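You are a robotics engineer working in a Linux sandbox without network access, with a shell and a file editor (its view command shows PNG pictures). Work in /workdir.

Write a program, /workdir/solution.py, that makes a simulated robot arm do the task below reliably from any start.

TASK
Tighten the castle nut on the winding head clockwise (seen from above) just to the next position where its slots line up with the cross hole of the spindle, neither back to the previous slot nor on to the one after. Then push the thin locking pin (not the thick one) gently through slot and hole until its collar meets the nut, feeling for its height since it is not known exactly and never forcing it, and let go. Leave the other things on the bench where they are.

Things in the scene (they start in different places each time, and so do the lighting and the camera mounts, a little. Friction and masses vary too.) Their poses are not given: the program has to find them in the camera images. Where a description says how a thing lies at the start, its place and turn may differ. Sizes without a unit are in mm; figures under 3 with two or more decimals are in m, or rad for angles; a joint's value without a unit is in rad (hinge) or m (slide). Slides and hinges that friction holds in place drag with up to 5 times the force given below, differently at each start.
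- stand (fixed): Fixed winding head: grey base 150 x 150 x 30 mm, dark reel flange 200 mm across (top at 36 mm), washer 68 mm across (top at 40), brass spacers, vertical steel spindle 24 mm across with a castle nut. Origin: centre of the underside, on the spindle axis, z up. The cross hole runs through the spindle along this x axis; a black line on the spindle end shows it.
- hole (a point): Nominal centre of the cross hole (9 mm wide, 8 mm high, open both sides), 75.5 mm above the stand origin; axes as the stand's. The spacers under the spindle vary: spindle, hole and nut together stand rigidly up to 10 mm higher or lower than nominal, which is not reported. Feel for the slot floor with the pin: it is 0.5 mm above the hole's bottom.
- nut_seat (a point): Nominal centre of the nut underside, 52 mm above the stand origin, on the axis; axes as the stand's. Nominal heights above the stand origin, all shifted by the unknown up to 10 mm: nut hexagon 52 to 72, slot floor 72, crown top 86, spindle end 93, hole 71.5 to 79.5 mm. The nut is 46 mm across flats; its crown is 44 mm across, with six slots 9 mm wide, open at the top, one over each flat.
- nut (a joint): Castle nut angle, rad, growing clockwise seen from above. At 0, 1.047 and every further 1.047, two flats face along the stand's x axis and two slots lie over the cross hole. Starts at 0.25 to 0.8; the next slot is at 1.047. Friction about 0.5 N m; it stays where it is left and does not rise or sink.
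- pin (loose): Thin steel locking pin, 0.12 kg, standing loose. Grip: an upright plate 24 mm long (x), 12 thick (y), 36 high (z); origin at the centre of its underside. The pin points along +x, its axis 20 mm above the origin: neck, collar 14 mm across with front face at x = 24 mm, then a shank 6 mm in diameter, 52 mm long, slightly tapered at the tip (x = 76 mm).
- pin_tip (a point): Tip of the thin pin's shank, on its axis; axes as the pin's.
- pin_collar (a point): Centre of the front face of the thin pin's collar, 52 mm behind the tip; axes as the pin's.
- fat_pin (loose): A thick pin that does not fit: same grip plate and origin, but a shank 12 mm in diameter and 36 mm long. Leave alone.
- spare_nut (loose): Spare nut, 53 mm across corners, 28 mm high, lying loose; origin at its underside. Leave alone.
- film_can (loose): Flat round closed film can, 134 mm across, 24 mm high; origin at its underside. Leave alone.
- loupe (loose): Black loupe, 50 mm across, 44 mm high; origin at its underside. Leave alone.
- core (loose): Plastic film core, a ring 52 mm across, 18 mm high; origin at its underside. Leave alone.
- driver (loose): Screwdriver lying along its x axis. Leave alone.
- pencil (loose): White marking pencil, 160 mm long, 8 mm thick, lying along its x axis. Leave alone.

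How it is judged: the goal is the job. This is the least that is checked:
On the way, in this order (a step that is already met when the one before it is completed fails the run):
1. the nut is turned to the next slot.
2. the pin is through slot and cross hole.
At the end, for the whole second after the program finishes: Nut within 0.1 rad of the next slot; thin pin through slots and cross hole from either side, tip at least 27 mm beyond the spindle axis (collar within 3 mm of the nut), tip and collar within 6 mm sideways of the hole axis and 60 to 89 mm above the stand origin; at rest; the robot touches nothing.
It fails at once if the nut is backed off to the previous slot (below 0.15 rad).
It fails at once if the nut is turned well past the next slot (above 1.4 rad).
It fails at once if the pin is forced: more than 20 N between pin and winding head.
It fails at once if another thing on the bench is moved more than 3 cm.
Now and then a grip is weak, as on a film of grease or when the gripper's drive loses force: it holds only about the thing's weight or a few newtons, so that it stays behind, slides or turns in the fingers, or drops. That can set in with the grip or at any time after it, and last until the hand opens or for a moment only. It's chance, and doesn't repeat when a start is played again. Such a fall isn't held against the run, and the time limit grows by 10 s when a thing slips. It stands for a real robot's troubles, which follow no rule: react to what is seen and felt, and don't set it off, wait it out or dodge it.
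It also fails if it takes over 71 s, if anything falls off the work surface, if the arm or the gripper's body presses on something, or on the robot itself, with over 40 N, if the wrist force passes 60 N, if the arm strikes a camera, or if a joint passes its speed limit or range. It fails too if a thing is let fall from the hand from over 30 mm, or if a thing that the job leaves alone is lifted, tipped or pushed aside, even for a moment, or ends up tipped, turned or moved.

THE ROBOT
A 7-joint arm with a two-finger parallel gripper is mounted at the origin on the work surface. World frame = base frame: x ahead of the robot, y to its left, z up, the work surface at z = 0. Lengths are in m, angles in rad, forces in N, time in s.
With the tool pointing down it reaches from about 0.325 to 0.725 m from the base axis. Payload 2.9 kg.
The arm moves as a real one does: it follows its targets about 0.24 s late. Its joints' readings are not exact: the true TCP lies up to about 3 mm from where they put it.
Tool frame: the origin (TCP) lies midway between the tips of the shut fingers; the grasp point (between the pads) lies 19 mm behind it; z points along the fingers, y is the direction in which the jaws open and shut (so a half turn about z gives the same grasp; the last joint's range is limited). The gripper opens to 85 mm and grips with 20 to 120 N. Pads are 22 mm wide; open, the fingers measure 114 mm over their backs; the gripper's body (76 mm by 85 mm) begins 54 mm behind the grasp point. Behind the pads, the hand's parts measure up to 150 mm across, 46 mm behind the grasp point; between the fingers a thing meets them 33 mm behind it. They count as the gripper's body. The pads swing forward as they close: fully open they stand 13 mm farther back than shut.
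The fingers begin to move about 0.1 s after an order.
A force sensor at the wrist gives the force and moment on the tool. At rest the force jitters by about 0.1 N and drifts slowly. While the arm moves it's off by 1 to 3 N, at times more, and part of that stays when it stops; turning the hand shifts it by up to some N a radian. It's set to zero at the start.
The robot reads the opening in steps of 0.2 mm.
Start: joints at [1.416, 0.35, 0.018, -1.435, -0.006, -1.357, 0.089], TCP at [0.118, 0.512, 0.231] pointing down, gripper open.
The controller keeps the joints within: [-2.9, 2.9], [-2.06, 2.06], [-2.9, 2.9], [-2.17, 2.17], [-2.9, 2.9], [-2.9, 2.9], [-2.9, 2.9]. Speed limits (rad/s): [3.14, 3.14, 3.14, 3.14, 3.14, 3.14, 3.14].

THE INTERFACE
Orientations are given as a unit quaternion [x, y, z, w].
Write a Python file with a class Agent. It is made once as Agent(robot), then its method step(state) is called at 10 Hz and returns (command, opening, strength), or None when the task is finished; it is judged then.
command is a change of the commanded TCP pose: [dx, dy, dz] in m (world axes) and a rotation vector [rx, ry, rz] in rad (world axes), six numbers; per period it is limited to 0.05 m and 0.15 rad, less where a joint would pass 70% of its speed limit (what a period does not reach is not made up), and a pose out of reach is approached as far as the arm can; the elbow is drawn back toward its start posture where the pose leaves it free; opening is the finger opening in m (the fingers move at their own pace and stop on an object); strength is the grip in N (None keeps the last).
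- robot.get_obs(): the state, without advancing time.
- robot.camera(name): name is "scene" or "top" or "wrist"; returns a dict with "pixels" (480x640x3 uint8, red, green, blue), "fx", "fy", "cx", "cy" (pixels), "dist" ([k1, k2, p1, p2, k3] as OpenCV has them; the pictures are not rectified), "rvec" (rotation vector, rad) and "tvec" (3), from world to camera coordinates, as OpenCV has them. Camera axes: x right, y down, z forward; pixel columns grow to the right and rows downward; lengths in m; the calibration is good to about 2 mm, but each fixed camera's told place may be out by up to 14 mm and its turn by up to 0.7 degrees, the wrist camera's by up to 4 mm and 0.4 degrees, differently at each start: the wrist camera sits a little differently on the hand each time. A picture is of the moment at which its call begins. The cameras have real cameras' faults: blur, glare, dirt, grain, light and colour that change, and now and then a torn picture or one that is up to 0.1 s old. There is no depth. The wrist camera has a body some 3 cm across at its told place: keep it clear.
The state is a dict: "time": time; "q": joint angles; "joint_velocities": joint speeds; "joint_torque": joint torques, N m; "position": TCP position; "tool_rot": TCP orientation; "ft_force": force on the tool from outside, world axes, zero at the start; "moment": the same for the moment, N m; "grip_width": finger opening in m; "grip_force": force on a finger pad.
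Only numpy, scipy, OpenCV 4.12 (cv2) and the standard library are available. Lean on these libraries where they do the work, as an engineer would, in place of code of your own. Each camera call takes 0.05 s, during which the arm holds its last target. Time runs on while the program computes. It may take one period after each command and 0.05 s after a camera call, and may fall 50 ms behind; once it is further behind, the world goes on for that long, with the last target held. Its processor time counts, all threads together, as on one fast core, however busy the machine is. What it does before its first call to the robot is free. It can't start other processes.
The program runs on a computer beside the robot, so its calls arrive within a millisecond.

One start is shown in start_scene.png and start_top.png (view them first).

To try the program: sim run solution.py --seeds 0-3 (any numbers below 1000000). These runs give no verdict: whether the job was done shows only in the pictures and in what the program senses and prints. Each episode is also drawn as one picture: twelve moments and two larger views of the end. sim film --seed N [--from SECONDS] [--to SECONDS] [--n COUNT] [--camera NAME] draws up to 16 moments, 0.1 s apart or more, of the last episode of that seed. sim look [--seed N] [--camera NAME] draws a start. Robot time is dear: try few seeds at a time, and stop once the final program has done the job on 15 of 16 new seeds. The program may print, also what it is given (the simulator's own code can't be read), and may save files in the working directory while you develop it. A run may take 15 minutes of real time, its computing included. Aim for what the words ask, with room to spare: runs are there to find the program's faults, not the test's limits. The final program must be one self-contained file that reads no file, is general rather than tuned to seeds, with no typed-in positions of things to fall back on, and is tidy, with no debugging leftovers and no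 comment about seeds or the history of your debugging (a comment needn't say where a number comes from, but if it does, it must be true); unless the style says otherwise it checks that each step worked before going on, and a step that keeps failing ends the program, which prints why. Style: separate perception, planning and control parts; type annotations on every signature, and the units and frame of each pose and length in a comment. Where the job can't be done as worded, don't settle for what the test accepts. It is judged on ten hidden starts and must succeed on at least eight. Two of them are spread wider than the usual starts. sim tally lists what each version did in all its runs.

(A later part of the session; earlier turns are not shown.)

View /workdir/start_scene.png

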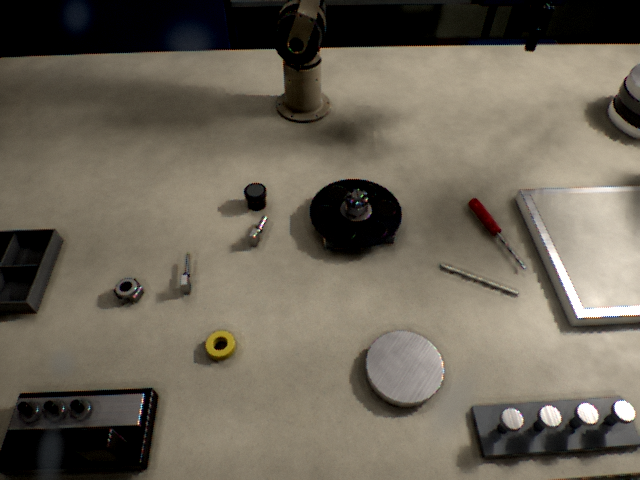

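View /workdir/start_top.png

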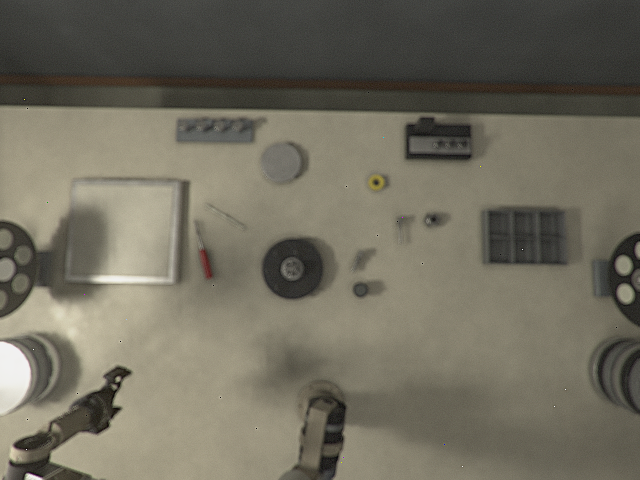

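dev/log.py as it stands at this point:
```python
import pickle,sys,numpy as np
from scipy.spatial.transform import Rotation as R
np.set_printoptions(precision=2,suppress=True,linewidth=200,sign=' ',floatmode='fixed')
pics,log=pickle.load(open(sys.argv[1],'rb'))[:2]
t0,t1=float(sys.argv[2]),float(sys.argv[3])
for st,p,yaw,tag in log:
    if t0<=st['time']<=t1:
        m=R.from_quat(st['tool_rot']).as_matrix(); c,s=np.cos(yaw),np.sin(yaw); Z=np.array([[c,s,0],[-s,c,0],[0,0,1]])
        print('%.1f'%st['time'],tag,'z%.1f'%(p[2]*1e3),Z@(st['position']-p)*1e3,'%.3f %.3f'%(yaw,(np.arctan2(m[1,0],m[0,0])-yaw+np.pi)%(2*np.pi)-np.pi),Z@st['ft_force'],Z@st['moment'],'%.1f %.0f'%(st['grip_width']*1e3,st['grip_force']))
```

```bash
cd /workdir; f=(data/p2_*); python3 dev/log.py ${f[1]} 7.5 14 | awk 'NR%2'; python3 dev/log.py ${f[1]} 21 23;  python3 dev/log.py ${f[1]} 26.5 40; python3 - <<'E'
import pickle,glob,numpy as np
np.set_printoptions(precision=3,suppress=True,linewidth=200,sign=' ',floatmode='fixed')
f=sorted(glob.glob('data/p2*'))
pics,log=pickle.load(open(f[0],'rb'))
for st,p,y,t in log:
    if 7<st['time']<8.7 or 18<st['time']<21: print('%.1f'%st['time'],st['q'],st['joint_velocities'],(st['position']-p)*1e3)
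E
```

```text
7.5  z56.8 [  0.94   0.01  16.88] -0.636 0.001 [-0.10 -0.23 -0.20] [ 0.01 -0.00 -0.00] 69.9 0
7.7  z56.8 [ 0.77 -0.35  4.69] -0.636 0.000 [-0.42 -0.38 -0.39] [ 0.00 -0.00  0.00] 69.9 0
7.9  z56.8 [ 0.87 -0.33  1.29] -0.636 0.000 [-0.52 -0.86  0.06] [ 0.01 -0.00 -0.01] 69.9 0
8.1  z56.8 [ 0.66 -0.55 -0.41] -0.636 0.000 [-0.17 -0.37  0.57] [ 0.00 -0.00 -0.00] 69.9 0
8.3  z56.8 [ 0.43 -0.81 -1.74] -0.636 0.000 [-0.52 -0.40  0.16] [ 0.01 -0.00 -0.00] 69.9 0
8.5  z56.8 [ 0.18 -1.06 -2.83] -0.636 0.000 [-0.17 -0.47 -0.24] [-0.00 -0.00 -0.01] 69.9 0
8.7 close z56.8 [ 0.57 -0.65 -1.03] -0.636 0.000 [-0.18 -0.47  0.03] [ 0.01 -0.01 -0.01] 69.9 0
8.9 close z56.8 [ 0.72 -0.45 -0.07] -0.636 0.000 [-0.23 -0.36 -0.01] [ 0.01 -0.00 -0.00] 69.9 0
9.2 close z56.8 [ 0.77 -0.41  0.22] -0.636 0.000 [-0.14 -0.48 -0.07] [ 0.00 -0.01 -0.01] 69.9 0
9.3 close z56.9 [ 0.75 -0.14  0.31] -0.636 0.004 [ 0.30  0.48  6.06] [ 0.54 -0.21  0.00] 45.6 26
9.6 close z56.9 [ 0.77 -0.10  0.33] -0.636 0.004 [-0.40 -0.31  0.90] [ 0.11 -0.02 -0.00] 45.6 25
9.8 close z57.0 [ 0.76 -0.12  0.30] -0.636 0.004 [-0.12  0.05  0.86] [ 0.20 -0.06  0.00] 45.6 25
9.9 close z57.0 [ 0.73 -0.16  0.28] -0.636 0.004 [ 0.19  0.44  0.43] [ 0.31 -0.13  0.00] 45.6 25
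10.2 close z57.0 [ 0.70 -0.20  0.27] -0.636 0.004 [ 0.57  0.70  0.19] [ 0.39 -0.19 -0.00] 45.6 25
10.3 close z57.0 [ 0.66 -0.23  0.26] -0.636 0.003 [ 0.35  0.37  0.40] [ 0.34 -0.16  0.10] 45.6 25
10.6 close z57.0 [ 0.63 -0.26  0.25] -0.636 0.003 [ 0.48  0.34  0.26] [ 0.34 -0.19  0.17] 45.6 25
10.8 close z57.1 [ 0.63 -0.23  0.67] -0.636 0.003 [-0.49 -1.09  3.70] [ 0.09  0.06  0.25] 43.7 108
10.9 close z57.3 [ 0.63 -0.20  0.50] -0.636 0.002 [-0.44 -0.98  4.05] [ 0.19  0.05  0.34] 43.7 108
11.2 close z57.4 [ 0.63 -0.18  0.33] -0.636 0.002 [-0.22 -1.02  4.21] [ 0.14  0.01  0.40] 43.7 108
11.4 turn z57.6 [ 0.63 -0.11  0.15] -0.712 0.077 [-0.06 -1.04  4.51] [ 0.13  0.01  0.54] 43.7 108
11.6 turn z57.8 [ 0.64 -0.03  0.05] -0.788 0.123 [ 0.06 -1.17  2.38] [ 0.27  0.02  1.01] 43.7 108
11.8 turn z57.6 [ 0.46 -0.24  0.27] -0.864 0.132 [ 4.29  3.94 -5.18] [ 0.95 -0.75  1.02] 43.7 107
12.0 turn z57.2 [ 0.22 -0.63  0.80] -0.940 0.135 [  6.78   8.24 -13.55] [ 1.49 -1.15  1.02] 43.7 106
12.2 turn z56.7 [ 0.11 -0.92  1.22] -1.016 0.135 [  4.63   6.05 -10.00] [ 0.91 -0.71  1.02] 43.7 107
12.4 turn z56.4 [ 0.01 -1.06  1.46] -1.016 0.061 [ 2.49  2.61 -5.96] [ 0.25 -0.43  1.01] 43.7 107
12.6 turn z56.3 [-0.06 -1.02  1.57] -1.016 0.017 [ 1.15 -1.31 -2.42] [ 0.01 -0.17  1.01] 43.7 108
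12.8 turn z56.3 [-0.10 -0.92  1.52] -1.016 0.004 [ 0.63 -2.40  0.93] [ 0.08 -0.13  1.00] 43.7 108
13.0 turn z56.5 [-0.05 -0.68  1.23] -1.016 0.001 [-1.75 -6.45  7.51] [-0.60  0.29  1.00] 43.7 109
13.2 open z56.5 [-0.04 -0.62  1.17] -1.016 -0.000 [ -4.15 -10.34  13.86] [-1.25  0.68  0.99] 43.7 110
13.4 open z56.5 [ 1.71  0.35  0.47] -1.016 -0.019 [-0.51 -1.08  0.52] [-0.01  0.01 -0.01] 69.6 0
13.7 open z56.5 [ 2.51 -0.05 -0.66] -1.016 -0.010 [-0.23 -0.56 -0.05] [-0.01  0.00 -0.01] 69.9 0
13.8  z66.9 [  1.48  -0.31 -12.16] -1.016 -0.004 [-0.01 -0.52 -0.17] [ 0.01 -0.01 -0.00] 69.9 0
21.0  z7.0 [-0.84  0.55 26.29] -2.842 -0.004 [ 0.04 -1.35  0.98] [-0.00 -0.00  0.00] 28.1 0
21.1  z7.0 [-0.48  0.83 17.21] -2.842 -0.002 [ 0.78 -0.24 -0.06] [-0.00  0.00  0.01] 28.1 0
21.2  z7.0 [-0.17  0.96  9.57] -2.842 -0.001 [ 0.44 -1.48 -0.37] [ 0.01  0.00  0.00] 28.1 0
21.3  z7.0 [-0.08  0.92  4.80] -2.842 -0.000 [ 0.16 -0.65 -0.03] [-0.00  0.00  0.01] 28.1 0
21.4  z7.0 [-0.21  0.74  2.40] -2.842 -0.000 [ 0.28 -0.37 -0.11] [ 0.01 -0.00 -0.00] 28.1 0
21.5  z7.0 [-0.36  0.44  1.24] -2.842 -0.000 [ 0.20 -0.52 -0.01] [ 0.01  0.00  0.00] 28.1 0
21.6  z7.0 [-0.32  0.60  0.75] -2.842 0.000 [ 0.26 -0.49  0.13] [-0.00  0.00  0.01] 28.1 0
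21.7 pick z7.0 [-0.25  0.69  0.44] -2.842 0.000 [ 0.24 -0.48  0.29] [ 0.01  0.01  0.01] 28.1 0
21.9 pick z7.0 [-0.09  0.73  0.06] -2.842 0.000 [ 0.09 -0.22  0.35] [ 0.00 -0.00  0.00] 28.1 0
22.0 pick z7.0 [-0.00  0.66 -0.15] -2.842 0.001 [-0.34 -0.90  2.16] [-0.28  0.11  0.01] 14.7 1
22.1 pick z7.0 [-0.20  0.72 -0.09] -2.842 0.008 [-0.01 -0.13  2.87] [ 0.04  0.03  0.01] 11.3 46
22.2 pick z7.0 [-0.20  0.73 -0.10] -2.842 0.008 [ 0.22 -0.84  5.57] [-0.07  0.01  0.01] 11.3 46
22.3 pick z7.0 [-0.19  0.72 -0.11] -2.842 0.009 [ 0.16 -0.83  7.43] [-0.06  0.00  0.00] 11.3 47
22.4 pick z7.0 [-0.17  0.72 -0.63] -2.842 0.008 [-0.17 -0.32  4.65] [ 0.00  0.04  0.00] 11.3 47
22.5 pick z7.0 [-0.15  0.72 -0.91] -2.842 0.006 [ 0.02 -0.48  4.82] [-0.01  0.04  0.01] 11.3 48
22.6 pick z15.6 [-0.10  0.72 -9.69] -2.842 0.004 [-0.54 -0.08  4.81] [ 0.03  0.14  0.01] 11.3 48
22.7 pick z32.7 [  0.31   0.55 -26.95] -2.842 0.002 [-0.11  0.07  0.21] [ 0.05  0.06  0.00] 11.3 48
22.8 pick z49.9 [  0.77   0.28 -41.97] -2.842 0.001 [-0.17 -0.44 -2.04] [ 0.03  0.06  0.01] 11.3 48
22.9 pick z67.0 [  3.45  -0.83 -51.76] -2.842 0.001 [ 0.63 -0.48 -2.84] [ 0.00 -0.01 -0.00] 11.3 48
26.5  z86.7 [ 1.14 -1.06  0.81] -0.453 0.000 [-0.27 -0.93 -1.53] [ 0.02 -0.00 -0.01] 11.3 44
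26.6  z86.7 [-0.64  1.66  0.51] -0.453 0.005 [ 0.10 -0.63 -1.44] [ 0.01 -0.02 -0.01] 11.3 44
26.7  z86.7 [-1.84  2.85  0.40] -0.453 0.008 [-0.42 -0.72 -1.32] [ 0.01  0.01 -0.01] 11.3 44
26.8  z86.7 [-2.70  3.70  0.33] -0.453 0.010 [-1.16  0.10 -1.31] [ 0.08  0.08  0.01] 11.3 44
26.9  z86.7 [-1.17  1.83  0.31] -0.453 0.006 [-0.66 -0.70 -1.69] [-0.01 -0.00 -0.01] 11.3 44
27.0  z86.7 [ 0.14  0.23  0.28] -0.453 0.002 [-0.58 -0.40 -1.44] [ 0.00 -0.00 -0.01] 11.3 44
27.1  z86.7 [ 1.05 -0.87  0.27] -0.453 -0.000 [-0.57 -0.46 -1.71] [ 0.00 -0.00 -0.00] 11.3 44
27.2  z86.0 [ 0.58 -1.42  1.01] -0.453 -0.002 [-0.41 -0.47 -1.78] [ 0.00 -0.00 -0.01] 11.3 44
27.4  z84.5 [-1.32 -1.32  2.50] -0.453 -0.002 [-0.65 -0.61 -1.49] [ 0.01  0.00 -0.01] 11.3 44
27.5  z83.0 [-3.50 -0.65  3.77] -0.453 -0.001 [-0.29 -0.50 -1.45] [ 0.01  0.01 -0.00] 11.3 44
27.6  z81.5 [-5.07 -0.02  4.54] -0.453 0.000 [-0.56 -0.82 -1.42] [ 0.01  0.01 -0.00] 11.3 44
27.7  z80.7 [-4.97  0.46  4.19] -0.453 0.001 [-0.52 -0.44 -1.32] [ 0.01  0.01 -0.01] 11.3 44
27.8  z80.7 [-3.46  0.52  2.87] -0.453 0.002 [-0.24 -0.48 -1.37] [ 0.01  0.00 -0.01] 11.3 44
27.9  z80.7 [-1.72  0.12  1.68] -0.453 0.001 [-0.48 -0.59 -1.10] [ 0.00 -0.01 -0.01] 11.3 44
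28.0  z80.7 [-0.43 -0.33  0.93] -0.453 0.001 [-0.35 -0.29 -1.42] [ 0.00 -0.01 -0.01] 11.3 44
28.1  z80.7 [ 0.30 -0.60  0.59] -0.453 0.000 [-0.51 -0.37 -1.44] [ 0.00  0.00 -0.01] 11.3 44
28.2  z80.7 [ 0.57 -0.62  0.42] -0.453 0.000 [-0.39 -0.35 -1.39] [ 0.00  0.00 -0.01] 11.3 44
28.3  z80.7 [ 0.63 -0.55  0.34] -0.453 0.000 [-0.52 -0.43 -1.34] [ 0.00  0.00 -0.01] 11.3 44
28.4  z80.7 [ 0.66 -0.52  0.32] -0.453 0.000 [-0.44 -0.33 -1.32] [ 0.00  0.00 -0.01] 11.3 44
28.5  z80.7 [ 0.67 -0.49  0.29] -0.453 0.000 [-0.55 -0.34 -1.39] [ 0.01  0.01 -0.00] 11.3 44
28.6  z80.7 [ 0.69 -0.47  0.28] -0.453 0.000 [-0.44 -0.42 -1.42] [ 0.00  0.00 -0.00] 11.3 44
28.7  z80.7 [ 0.70 -0.46  0.27] -0.453 0.000 [-0.40 -0.34 -1.38] [ 0.01  0.01 -0.01] 11.3 44
28.8  z80.7 [ 0.71 -0.45  0.26] -0.453 0.000 [-0.42 -0.33 -1.29] [-0.00  0.00 -0.00] 11.3 44
28.9  z80.7 [ 0.73 -0.44  0.26] -0.453 0.000 [-0.37 -0.33 -1.38] [ 0.00  0.01 -0.01] 11.3 44
29.0 feel z80.7 [ 0.74 -0.43  0.26] -0.453 0.000 [-0.39 -0.32 -1.30] [ 0.01  0.00 -0.01] 11.3 44
29.1 feel z80.7 [ 0.76 -0.41  0.26] -0.453 0.000 [-0.45 -0.45 -1.35] [ 0.00  0.00 -0.00] 11.3 44
29.2 feel z80.7 [ 0.78 -0.41  0.26] -0.453 0.000 [-0.48 -0.46 -1.27] [ 0.01  0.00 -0.00] 11.3 44
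29.3 feel z79.9 [ 0.79 -0.40  1.06] -0.453 0.000 [-0.39 -0.39 -1.34] [ 0.00  0.00 -0.00] 11.3 44
29.4 feel z79.1 [ 0.80 -0.39  1.85] -0.453 0.000 [-0.42 -0.38 -1.17] [ 0.01  0.00 -0.01] 11.3 44
29.5 feel z78.3 [ 0.70 -0.49  2.41] -0.453 0.000 [-0.37 -0.14 -1.19] [ 0.01 -0.00 -0.01] 11.3 44
29.6 feel z77.5 [ 0.46 -0.73  2.69] -0.453 0.000 [-0.31 -0.54 -1.28] [ 0.00  0.00 -0.01] 11.3 44
29.7 feel z76.7 [ 0.53 -0.68  2.85] -0.453 0.000 [-0.66 -0.37 -1.27] [ 0.01 -0.00 -0.01] 11.3 44
29.8 feel z75.9 [ 0.64 -0.55  2.97] -0.453 0.000 [-0.66 -0.64 -1.55] [ 0.01  0.00 -0.01] 11.3 44
29.9 feel z75.1 [ 0.76 -0.43  3.07] -0.453 0.000 [-0.63 -0.85 -1.53] [ 0.00  0.00 -0.01] 11.3 44
30.0 feel z74.3 [ 0.89 -0.31  3.17] -0.453 0.000 [-0.50 -0.72 -1.39] [ 0.00  0.01 -0.01] 11.3 44
30.1 feel z73.5 [ 1.01 -0.19  3.26] -0.453 0.000 [-0.69 -0.48 -1.25] [ 0.00  0.00 -0.01] 11.3 44
30.2 feel z72.7 [ 1.13 -0.07  3.37] -0.453 0.000 [-0.53 -0.36 -1.32] [ 0.01 -0.00 -0.01] 11.3 44
30.3 feel z71.9 [ 1.27  0.00  3.47] -0.453 -0.004 [-0.49 -0.61 -1.13] [-0.01  0.00 -0.01] 11.3 44
30.4 feel z71.1 [ 1.40  0.11  3.58] -0.453 -0.009 [-0.48 -0.75 -1.26] [-0.04 -0.01 -0.02] 11.3 44
30.5 feel z70.3 [ 1.57 -0.16  3.70] -0.453 -0.007 [-0.81 -0.85 -1.53] [-0.10  0.01 -0.05] 11.3 44
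30.6 feel z69.5 [ 2.22 -0.38  3.80] -0.453 -0.005 [-0.56 -0.77 -1.28] [-0.00  0.00 -0.02] 11.3 44
30.7 feel z69.2 [ 2.64 -0.49  3.41] -0.453 -0.005 [-0.46 -0.49 -1.37] [ 0.00 -0.00 -0.01] 11.3 44
30.8 feel z68.9 [ 2.28 -0.69  2.65] -0.453 -0.004 [-0.52 -0.70 -1.45] [ 0.00  0.00 -0.00] 11.3 44
30.9 feel z68.6 [ 1.57 -0.62  1.98] -0.453 -0.002 [-0.46 -0.81 -1.23] [-0.02 -0.00 -0.02] 11.3 44
31.0 feel z68.3 [ 1.20 -0.67  1.64] -0.453 -0.001 [-0.50 -0.81 -1.45] [-0.04  0.00 -0.02] 11.3 44
31.1 feel z68.0 [ 1.00 -0.70  1.47] -0.453 -0.001 [-0.47 -0.80 -1.39] [-0.05  0.00 -0.04] 11.3 44
31.2 feel z67.7 [ 0.98 -0.73  1.38] -0.453 -0.001 [-0.30 -0.90 -1.27] [-0.04 -0.00 -0.02] 11.3 44
31.3 feel z67.4 [ 0.96 -0.74  1.34] -0.453 -0.000 [-0.31 -0.84 -1.31] [-0.03 -0.01 -0.02] 11.3 44
31.4 feel z67.1 [ 0.87 -0.74  1.31] -0.453 -0.000 [-0.21 -0.77 -1.32] [-0.06 -0.00 -0.03] 11.3 44
31.5 feel z66.8 [ 0.80 -0.73  1.29] -0.453 -0.000 [-0.50 -1.00 -1.43] [-0.08 -0.00 -0.05] 11.3 44
31.6 feel z66.5 [ 0.77 -0.71  1.28] -0.453 -0.000 [-0.38 -0.98 -1.28] [-0.10 -0.01 -0.04] 11.3 44
31.7 feel z66.2 [ 0.74 -0.71  1.27] -0.453 -0.000 [-0.31 -1.07 -1.22] [-0.11 -0.01 -0.06] 11.3 44
31.8 feel z65.9 [ 0.73 -0.69  1.27] -0.453 0.000 [-0.49 -1.15 -1.39] [-0.13 -0.01 -0.06] 11.3 44
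31.9 feel z65.6 [ 0.72 -0.68  1.26] -0.453 0.000 [-0.57 -1.18 -1.30] [-0.14 -0.01 -0.07] 11.3 44
32.0 feel z65.3 [ 0.72 -0.67  1.26] -0.453 0.000 [-0.65 -1.28 -1.20] [-0.15 -0.01 -0.07] 11.3 44
32.1 feel z65.0 [ 0.72 -0.66  1.27] -0.453 0.000 [-0.53 -1.34 -1.23] [-0.17 -0.01 -0.08] 11.3 44
32.2 feel z64.7 [ 0.72 -0.65  1.27] -0.453 0.000 [-0.59 -1.46 -1.22] [-0.17 -0.01 -0.07] 11.3 44
32.3 feel z64.4 [ 0.71 -0.65  1.26] -0.453 0.000 [-0.48 -1.28 -1.11] [-0.18 -0.01 -0.09] 11.3 44
32.4 feel z64.1 [ 0.72 -0.64  1.27] -0.453 0.000 [-0.65 -1.47 -1.28] [-0.19 -0.02 -0.09] 11.3 44
32.5 feel z63.8 [ 0.71 -0.63  1.27] -0.453 0.000 [-0.72 -1.63 -1.15] [-0.20 -0.01 -0.09] 11.3 44
32.6 feel z63.5 [ 0.71 -0.63  1.27] -0.453 0.000 [-0.71 -1.72 -1.29] [-0.21 -0.01 -0.10] 11.3 44
32.7 feel z63.2 [ 0.71 -0.62  1.27] -0.453 0.000 [-0.70 -1.80 -1.12] [-0.22 -0.01 -0.10] 11.3 44
32.8 feel z62.9 [ 0.71 -0.61  1.26] -0.453 0.000 [-0.88 -1.66 -1.09] [-0.23 -0.01 -0.10] 11.3 44
32.9 feel z62.6 [ 0.71 -0.61  1.27] -0.453 0.000 [-0.59 -1.89 -1.15] [-0.23 -0.01 -0.10] 11.3 44
33.0 feel z62.3 [ 0.70 -0.60  1.27] -0.453 0.000 [-0.62 -1.77 -0.96] [-0.24 -0.01 -0.11] 11.3 44
33.1 feel z62.0 [ 0.70 -0.60  1.27] -0.453 0.000 [-0.53 -1.92 -1.16] [-0.24 -0.02 -0.11] 11.3 44
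33.2 feel z61.7 [ 0.70 -0.60  1.27] -0.453 0.000 [-0.58 -2.01 -1.09] [-0.25 -0.01 -0.11] 11.3 44
33.3 feel z61.4 [ 0.69 -0.55  1.32] -0.453 0.000 [-0.80 -1.86 -0.68] [-0.26 -0.01 -0.12] 11.3 44
33.4 feel z61.1 [ 0.67 -0.55  1.30] -0.453 0.000 [-0.71 -1.97 -0.70] [-0.27 -0.00 -0.12] 11.3 44
33.5 feel z60.8 [ 0.66 -0.54  1.29] -0.453 0.000 [-1.00 -1.98 -0.74] [-0.27  0.01 -0.12] 11.3 44
33.6 feel z60.5 [ 0.65 -0.53  1.27] -0.453 0.000 [-0.96 -1.85 -0.69] [-0.26  0.01 -0.11] 11.3 44
33.7 feel z60.2 [ 0.64 -0.53  1.27] -0.453 0.000 [-0.92 -2.26 -0.72] [-0.27  0.01 -0.12] 11.3 44
33.8 feel z59.9 [ 0.63 -0.54  1.26] -0.453 0.000 [-1.00 -2.08 -0.74] [-0.27  0.02 -0.12] 11.3 44
33.9 feel z59.6 [ 0.63 -0.53  1.26] -0.453 0.000 [-0.72 -2.20 -0.78] [-0.27  0.03 -0.12] 11.3 44
34.0 feel z59.3 [ 0.64 -0.53  1.26] -0.453 0.000 [-0.76 -2.03 -0.72] [-0.26  0.03 -0.12] 11.3 44
34.1 feel z59.0 [ 0.65 -0.53  1.26] -0.453 0.000 [-0.82 -2.02 -0.59] [-0.27  0.03 -0.12] 11.3 43
34.2 feel z58.7 [ 0.66 -0.53  1.26] -0.453 0.000 [-0.66 -2.07 -0.76] [-0.28  0.03 -0.12] 11.3 43
34.3 feel z58.4 [ 0.66 -0.53  1.26] -0.453 0.000 [-0.89 -2.10 -0.64] [-0.27  0.04 -0.12] 11.3 43
34.4 feel z58.1 [ 0.67 -0.53  1.27] -0.453 0.000 [-0.94 -2.02 -0.78] [-0.27  0.04 -0.11] 11.3 43
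34.5 feel z57.8 [ 0.68 -0.54  1.27] -0.453 0.000 [-0.94 -1.98 -0.82] [-0.28  0.03 -0.12] 11.3 43
34.6 feel z57.5 [ 0.69 -0.53  1.27] -0.453 0.000 [-0.87 -2.09 -0.85] [-0.27  0.03 -0.12] 11.3 43
34.7 touched z57.5 [ 0.69 -0.53  0.97] -0.453 0.000 [-1.08 -2.05 -0.98] [-0.28  0.03 -0.13] 11.3 43
34.8 touched z57.5 [ 0.70 -0.54  0.68] -0.453 0.000 [-0.85 -2.19 -0.77] [-0.27  0.02 -0.13] 11.3 43
34.9 touched z57.5 [ 0.70 -0.54  0.47] -0.453 0.000 [-0.90 -2.20 -0.89] [-0.27  0.02 -0.12] 11.3 43
35.0 touched z59.4 [ 0.71 -0.53 -1.50] -0.453 0.000 [-0.81 -2.11 -0.91] [-0.28  0.02 -0.12] 11.3 43
35.1 touched z59.4 [ 0.70 -0.54 -1.54] -0.453 0.000 [-0.70 -2.12 -0.98] [-0.27 -0.01 -0.12] 11.3 43
35.2 touched z59.4 [ 0.69 -0.56 -1.53] -0.453 0.001 [-0.48 -2.10 -1.03] [-0.26 -0.01 -0.12] 11.3 43
35.3 touched z59.4 [ 0.69 -0.57 -1.52] -0.453 0.001 [-0.40 -2.10 -1.06] [-0.25 -0.03 -0.12] 11.3 43
35.4 touched z59.4 [ 0.68 -0.58 -1.51] -0.453 0.001 [-0.32 -1.88 -1.05] [-0.24 -0.06 -0.11] 11.3 43
35.5 touched z59.4 [ 0.20 -0.70 -1.50] -0.453 0.001 [-0.40 -1.28 -0.96] [-0.14 -0.08 -0.07] 11.3 43
35.6 touched z59.4 [-0.15 -0.75 -1.50] -0.453 0.001 [-0.18 -1.16 -0.91] [-0.13 -0.07 -0.07] 11.3 43
35.7 push z59.4 [-0.30 -0.85 -1.48] -0.453 0.002 [-0.23 -0.73 -1.05] [-0.05 -0.06 -0.03] 11.3 43
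35.9 push z59.4 [-0.45 -0.93 -1.47] -0.453 0.002 [-0.21 -0.34 -1.01] [ 0.00 -0.04 -0.01] 11.3 43
36.0 push z59.4 [-0.48 -0.99 -1.46] -0.453 0.002 [-0.20 -0.19 -0.96] [ 0.02 -0.04  0.00] 11.3 43
36.1 push z59.4 [-0.68 -1.13 -1.45] -0.453 0.004 [-0.57 -0.22 -1.13] [ 0.03 -0.02  0.00] 11.3 43
36.2 push z59.4 [-0.53 -1.03 -1.17] -0.453 0.003 [-0.45 -0.28 -1.31] [-0.00  0.00 -0.02] 11.3 43
36.3 push z59.4 [-0.39 -0.88 -0.92] -0.453 0.001 [-0.60 -0.41 -1.51] [ 0.01 -0.00 -0.01] 11.3 43
36.4 push z59.4 [-0.33 -0.79 -0.70] -0.453 -0.000 [-0.55 -0.45 -1.61] [-0.02  0.01 -0.02] 11.3 43
36.5 push z59.4 [-0.31 -0.74 -0.50] -0.453 -0.000 [-0.72 -0.79 -1.53] [-0.04  0.01 -0.02] 11.3 43
36.6 push z59.4 [-0.29 -0.70 -0.32] -0.453 -0.000 [-0.52 -0.89 -1.50] [-0.08  0.01 -0.04] 11.3 43
36.7 push z59.4 [-0.29 -0.67 -0.14] -0.453 -0.000 [-0.80 -1.29 -1.44] [-0.12  0.04 -0.06] 11.3 43
36.8 push z59.4 [-0.29 -0.64  0.02] -0.453 0.000 [-0.63 -1.29 -1.57] [-0.17  0.05 -0.08] 11.3 43
36.9 push z59.4 [-0.43 -0.52  0.13] -0.453 -0.000 [-0.76 -2.07 -1.72] [-0.26  0.07 -0.12] 11.3 43
37.0 push z59.4 [-0.42 -0.48  0.29] -0.453 0.000 [-0.61 -2.03 -1.73] [-0.30  0.04 -0.13] 11.3 43
37.1 push z59.4 [-0.54 -0.43  0.47] -0.453 0.000 [-0.76 -2.53 -1.64] [-0.37  0.10 -0.15] 11.3 43
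37.2 push z59.4 [-0.44 -0.40  0.65] -0.453 0.000 [-0.84 -2.79 -1.66] [-0.39  0.10 -0.17] 11.3 43
37.3 push z59.4 [-0.17 -0.37  0.88] -0.453 0.000 [-0.83 -2.63 -1.53] [-0.39  0.09 -0.17] 11.3 43
37.4 push z59.4 [ 0.04 -0.36  1.08] -0.453 0.000 [-1.15 -2.38 -1.55] [-0.39  0.10 -0.17] 11.3 43
37.5 push z59.4 [ 0.20 -0.34  1.26] -0.453 0.000 [-0.97 -2.72 -1.63] [-0.40  0.11 -0.18] 11.3 43
37.6 push z59.4 [ 0.29 -0.31  1.41] -0.453 0.000 [-1.06 -2.86 -1.47] [-0.42  0.13 -0.18] 11.3 43
37.7 push z59.4 [ 0.23 -0.33  1.59] -0.453 0.000 [-1.21 -2.87 -1.59] [-0.41  0.11 -0.18] 11.3 43
37.8 push z59.4 [ 0.36 -0.29  1.79] -0.453 0.000 [-0.86 -2.73 -1.51] [-0.43  0.11 -0.19] 11.3 43
37.9 push z59.4 [ 0.28 -0.28  1.90] -0.453 0.000 [-1.30 -2.99 -1.50] [-0.44  0.17 -0.18] 11.3 43
38.0 push z59.4 [ 0.17 -0.27  1.84] -0.453 0.000 [-1.90 -3.11 -0.61] [-0.46  0.22 -0.20] 11.3 43
38.1 push z59.4 [ 0.08 -0.28  1.35] -0.453 0.001 [-2.00 -3.05 -0.83] [-0.44  0.23 -0.19] 11.3 43
38.2 push z59.4 [-0.01 -0.32  0.89] -0.453 0.001 [-2.14 -2.79 -1.06] [-0.42  0.25 -0.19] 11.3 43
38.3 push z59.4 [-0.12 -0.34  0.57] -0.453 0.001 [-2.53 -3.03 -1.02] [-0.41  0.30 -0.18] 11.3 43
38.4 push z59.4 [-0.23 -0.36  0.36] -0.453 0.001 [-2.66 -2.74 -0.94] [-0.40  0.34 -0.17] 11.3 43
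38.5 push z59.4 [-0.36 -0.31  0.23] -0.453 0.001 [-2.64 -2.99 -1.13] [-0.40  0.35 -0.18] 11.3 43
38.6 push z59.4 [-0.47 -0.28  0.12] -0.453 0.000 [-3.36 -2.81 -0.94] [-0.41  0.48 -0.18] 11.3 43
38.7 seated z59.4 [-0.40 -0.33  0.08] -0.453 0.001 [-3.75 -2.74 -1.11] [-0.38  0.54 -0.17] 11.3 43
38.8 seated z59.4 [-0.30 -0.33  0.04] -0.453 0.001 [-4.16 -2.63 -1.23] [-0.39  0.61 -0.16] 11.3 43
38.9 seated z59.4 [-0.19 -0.30  0.02] -0.453 0.001 [-4.25 -2.85 -1.40] [-0.41  0.64 -0.20] 11.3 43
39.0 seated z59.4 [-0.09 -0.28  0.03] -0.453 0.000 [-4.31 -2.91 -1.43] [-0.43  0.66 -0.19] 11.3 43
39.1 seated z59.4 [ 0.01 -0.28  0.06] -0.453 0.000 [-4.42 -2.78 -1.54] [-0.43  0.68 -0.18] 11.3 43
39.2 seated z59.4 [ 0.20 -0.27  0.14] -0.453 0.000 [-4.25 -2.85 -1.55] [-0.42  0.64 -0.18] 11.3 43
39.3 seated z59.4 [ 2.21  1.04  1.31] -0.453 0.006 [-0.11 -0.46  0.28] [ 0.01 -0.01 -0.01] 24.6 0
39.4 seated z59.4 [ 2.36  1.19  1.32] -0.453 0.006 [-0.20 -0.33  0.04] [ 0.01 -0.00 -0.00] 35.0 0
39.5 seated z59.4 [ 2.38  1.19  1.32] -0.453 0.006 [-0.44 -0.46 -0.00] [ 0.01 -0.01 -0.00] 35.0 0
39.6 seated z59.4 [ 2.38  1.16  1.32] -0.453 0.006 [-0.32 -0.65  0.01] [ 0.01 -0.01 -0.00] 35.0 0
39.7 seated z59.4 [ 2.38  1.17  1.32] -0.453 0.006 [-0.44 -0.62 -0.01] [ 0.01  0.00 -0.01] 35.0 0
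39.8  z65.2 [ 2.37  1.18 -4.52] -0.453 0.005 [-0.53 -0.58 -0.06] [ 0.00 -0.00 -0.00] 35.0 0
40.0  z76.9 [  2.36   1.16 -16.20] -0.453 0.003 [-0.46 -0.35 -0.20] [ 0.01 -0.02 -0.00] 35.0 0
7.0 [ 0.327  0.606 -0.099 -1.553  0.066 -0.988  0.076] [-0.031  0.068  0.046 -0.067 -0.019  0.132  0.014] [ 0.597 -0.669  9.400]
7.2 [ 0.324  0.611 -0.095 -1.558  0.064 -0.978  0.078] [-0.029  0.031  0.041 -0.037 -0.020  0.077  0.019] [ 0.465 -0.737  4.730]
7.2 [ 0.321  0.613 -0.091 -1.561  0.061 -0.972  0.079] [-0.025  0.007  0.040 -0.023 -0.024  0.037  0.019] [ 0.497 -0.748  2.434]
7.3 [ 0.319  0.613 -0.087 -1.563  0.059 -0.969  0.081] [-0.023  0.000  0.040 -0.015 -0.023  0.017  0.017] [ 0.516 -0.751  1.351]
7.5 [ 0.316  0.613 -0.084 -1.564  0.057 -0.968  0.083] [-0.025  0.001  0.034 -0.015 -0.025  0.010  0.019] [ 0.485 -0.757  0.742]
7.5 [ 0.314  0.613 -0.080 -1.565  0.054 -0.967  0.085] [-0.023  0.001  0.031 -0.012 -0.024  0.006  0.018] [ 0.366 -0.779  0.219]
7.7 [ 0.312  0.613 -0.077 -1.566  0.052 -0.967  0.087] [-0.021  0.000  0.032 -0.011 -0.026  0.006  0.016] [ 0.234 -0.819 -0.243]
7.8 [ 0.309  0.613 -0.074 -1.567  0.050 -0.966  0.088] [-0.020  0.004  0.032 -0.008 -0.022  0.002  0.017] [ 0.104 -0.858 -0.659]
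7.8 [ 0.307  0.613 -0.071 -1.568  0.048 -0.966  0.090] [-0.019  0.003  0.031 -0.009 -0.024  0.006  0.015] [-0.020 -0.895 -1.050]
8.0 [ 0.305  0.613 -0.068 -1.569  0.045 -0.966  0.091] [-0.021  0.003  0.025 -0.007 -0.018  0.004  0.014] [-0.144 -0.938 -1.423]
8.1 [ 0.304  0.613 -0.065 -1.569  0.044 -0.966  0.093] [-0.018  0.000  0.025 -0.009 -0.019  0.004  0.015] [-0.260 -0.965 -1.776]
8.2 [ 0.302  0.613 -0.063 -1.570  0.042 -0.965  0.094] [-0.015 -0.013  0.026 -0.006 -0.018  0.002  0.013] [-0.384 -0.983 -2.030]
8.2 [ 0.300  0.611 -0.060 -1.571  0.040 -0.965  0.096] [-0.014 -0.017  0.024 -0.006 -0.020  0.002  0.013] [-0.165 -0.938 -1.326]
8.3 [ 0.298  0.609 -0.057 -1.571  0.038 -0.965  0.097] [-0.016 -0.017  0.025 -0.007 -0.016  0.001  0.014] [ 0.011 -0.885 -0.657]
8.4 [ 0.297  0.608 -0.055 -1.572  0.036 -0.965  0.098] [-0.012 -0.014  0.024 -0.006 -0.017  0.005  0.012] [ 0.294 -0.797 -0.220]
8.6 [ 0.294  0.607 -0.052 -1.573  0.034 -0.965  0.100] [-0.015 -0.008  0.016 -0.003 -0.013  0.004  0.012] [ 0.367 -0.778  0.109]
18.1 [-0.245  0.613 -0.130 -1.107  0.076 -1.428  1.613] [-0.018 -0.003  0.034  0.001 -0.021  0.010  0.105] [-11.703  -2.292  10.282]
18.2 [-0.246  0.613 -0.127 -1.107  0.075 -1.427  1.636] [ 0.006  0.001  0.010 -0.001  0.004  0.013  0.391] [-19.080  -2.993  16.738]
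18.3 [-0.245  0.618 -0.127 -1.103  0.075 -1.429  1.693] [ 0.014  0.120 -0.001  0.078  0.006 -0.007  0.744] [-26.350  -3.641  21.921]
18.4 [-0.241  0.633 -0.129 -1.091  0.076 -1.426  1.782] [ 0.058  0.182 -0.036  0.155  0.049  0.029  0.986] [-28.876  -4.606  23.964]
18.5 [-0.235  0.653 -0.134 -1.074  0.082 -1.423  1.886] [ 0.064  0.210 -0.064  0.181  0.065  0.024  1.103] [-29.895  -4.719  24.926]
18.6 [-0.229  0.675 -0.141 -1.055  0.089 -1.421  2.000] [ 0.065  0.227 -0.067  0.201  0.068  0.020  1.168] [-30.377  -4.857  25.359]
18.7 [-0.222  0.698 -0.147 -1.034  0.096 -1.419  2.118] [ 0.063  0.235 -0.061  0.209  0.070  0.015  1.196] [-30.558  -4.931  25.573]
18.8 [-0.216  0.721 -0.153 -1.012  0.102 -1.418  2.238] [ 0.057  0.236 -0.055  0.223  0.070  0.009  1.209] [-30.608  -4.985  25.688]
18.9 [-0.211  0.745 -0.158 -0.990  0.109 -1.417  2.360] [ 0.051  0.235 -0.046  0.231  0.061  0.007  1.220] [-30.607  -5.037  25.762]
19.0 [-0.206  0.769 -0.163 -0.966  0.115 -1.417  2.482] [ 0.049  0.243 -0.045  0.249  0.061 -0.000  1.224] [-30.552  -5.096  25.818]
19.1 [-0.201  0.794 -0.169 -0.941  0.122 -1.417  2.604] [ 0.055  0.253 -0.074  0.260  0.087  0.000  1.214] [-30.279  -5.264  25.881]
19.2 [-0.193  0.822 -0.186 -0.912  0.139 -1.417  2.720] [ 0.151  0.336 -0.405  0.343  0.377 -0.007  1.039] [-25.592  -5.282  22.607]
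19.3 [-0.167  0.865 -0.263 -0.871  0.208 -1.426  2.804] [ 0.336  0.527 -1.113  0.457  0.982 -0.158  0.639] [-19.328  -6.987  26.625]
19.4 [-0.131  0.923 -0.393 -0.825  0.322 -1.446  2.851] [ 0.351  0.558 -1.276  0.404  1.132 -0.183  0.333] [-16.632  -9.546  42.022]
19.5 [-0.101  0.969 -0.497 -0.797  0.417 -1.456  2.873] [ 0.255  0.376 -0.800  0.165  0.746  0.001  0.133] [-12.794  -9.001  57.946]
19.6 [-0.080  1.002 -0.556 -0.791  0.474 -1.451  2.880] [ 0.174  0.288 -0.403 -0.000  0.436  0.145  0.015] [-10.369  -5.565  58.272]
19.7 [-0.064  1.027 -0.585 -0.798  0.508 -1.424  2.879] [ 0.147  0.233 -0.200 -0.140  0.272  0.346 -0.050] [-4.877 -2.580 43.624]
19.8 [-0.051  1.048 -0.599 -0.813  0.530 -1.396  2.875] [ 0.067  0.190 -0.077 -0.140  0.180  0.244 -0.042] [-2.756  1.580 25.486]
19.9 [-0.050  1.063 -0.606 -0.825  0.540 -1.377  2.871] [-0.008  0.106 -0.062 -0.086  0.079  0.140 -0.030] [-3.976 -0.803 12.902]
20.0 [-0.051  1.071 -0.610 -0.831  0.546 -1.367  2.869] [-0.017  0.052 -0.029 -0.041  0.039  0.070 -0.015] [-4.925 -3.579  6.614]
20.1 [-0.053  1.074 -0.612 -0.834  0.549 -1.362  2.868] [-0.014  0.024 -0.011 -0.017  0.021  0.031 -0.006] [-5.603 -5.579  3.485]
20.2 [-0.055  1.076 -0.613 -0.835  0.551 -1.360  2.867] [-0.014  0.013 -0.005 -0.008  0.009  0.015 -0.003] [-6.137 -7.047  1.938]
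20.3 [-0.055  1.077 -0.614 -0.836  0.551 -1.358  2.867] [ 0.016  0.007 -0.001 -0.006  0.000  0.004  0.000] [-6.532 -7.836  1.161]
20.4 [-0.052  1.078 -0.614 -0.836  0.551 -1.358  2.867] [ 0.029  0.003 -0.003 -0.001 -0.001  0.003 -0.002] [-5.906 -6.044  0.777]
20.5 [-0.050  1.078 -0.614 -0.836  0.552 -1.358  2.867] [ 0.027  0.002  0.002 -0.000  0.001 -0.003 -0.001] [-5.225 -4.092  0.514]
20.6 [-0.048  1.078 -0.614 -0.837  0.552 -1.358  2.867] [ 0.016  0.001  0.002 -0.003 -0.001  0.001  0.004] [-4.793 -2.695  0.384]
20.7 [-0.046  1.078 -0.614 -0.837  0.552 -1.358  2.867] [ 0.017 -0.000  0.001 -0.000  0.005  0.003  0.002] [-4.475 -1.659  0.311]
20.8 [-0.045  1.078 -0.614 -0.837  0.552 -1.358  2.867] [ 0.008 -0.002  0.005  0.001  0.001 -0.001  0.001] [-4.261 -0.980  0.276]
20.9 [-0.045  1.078 -0.614 -0.837  0.552 -1.358  2.867] [ 0.001 -0.002 -0.002  0.002 -0.001  0.003  0.001] [-4.039 -0.539  4.675]
```

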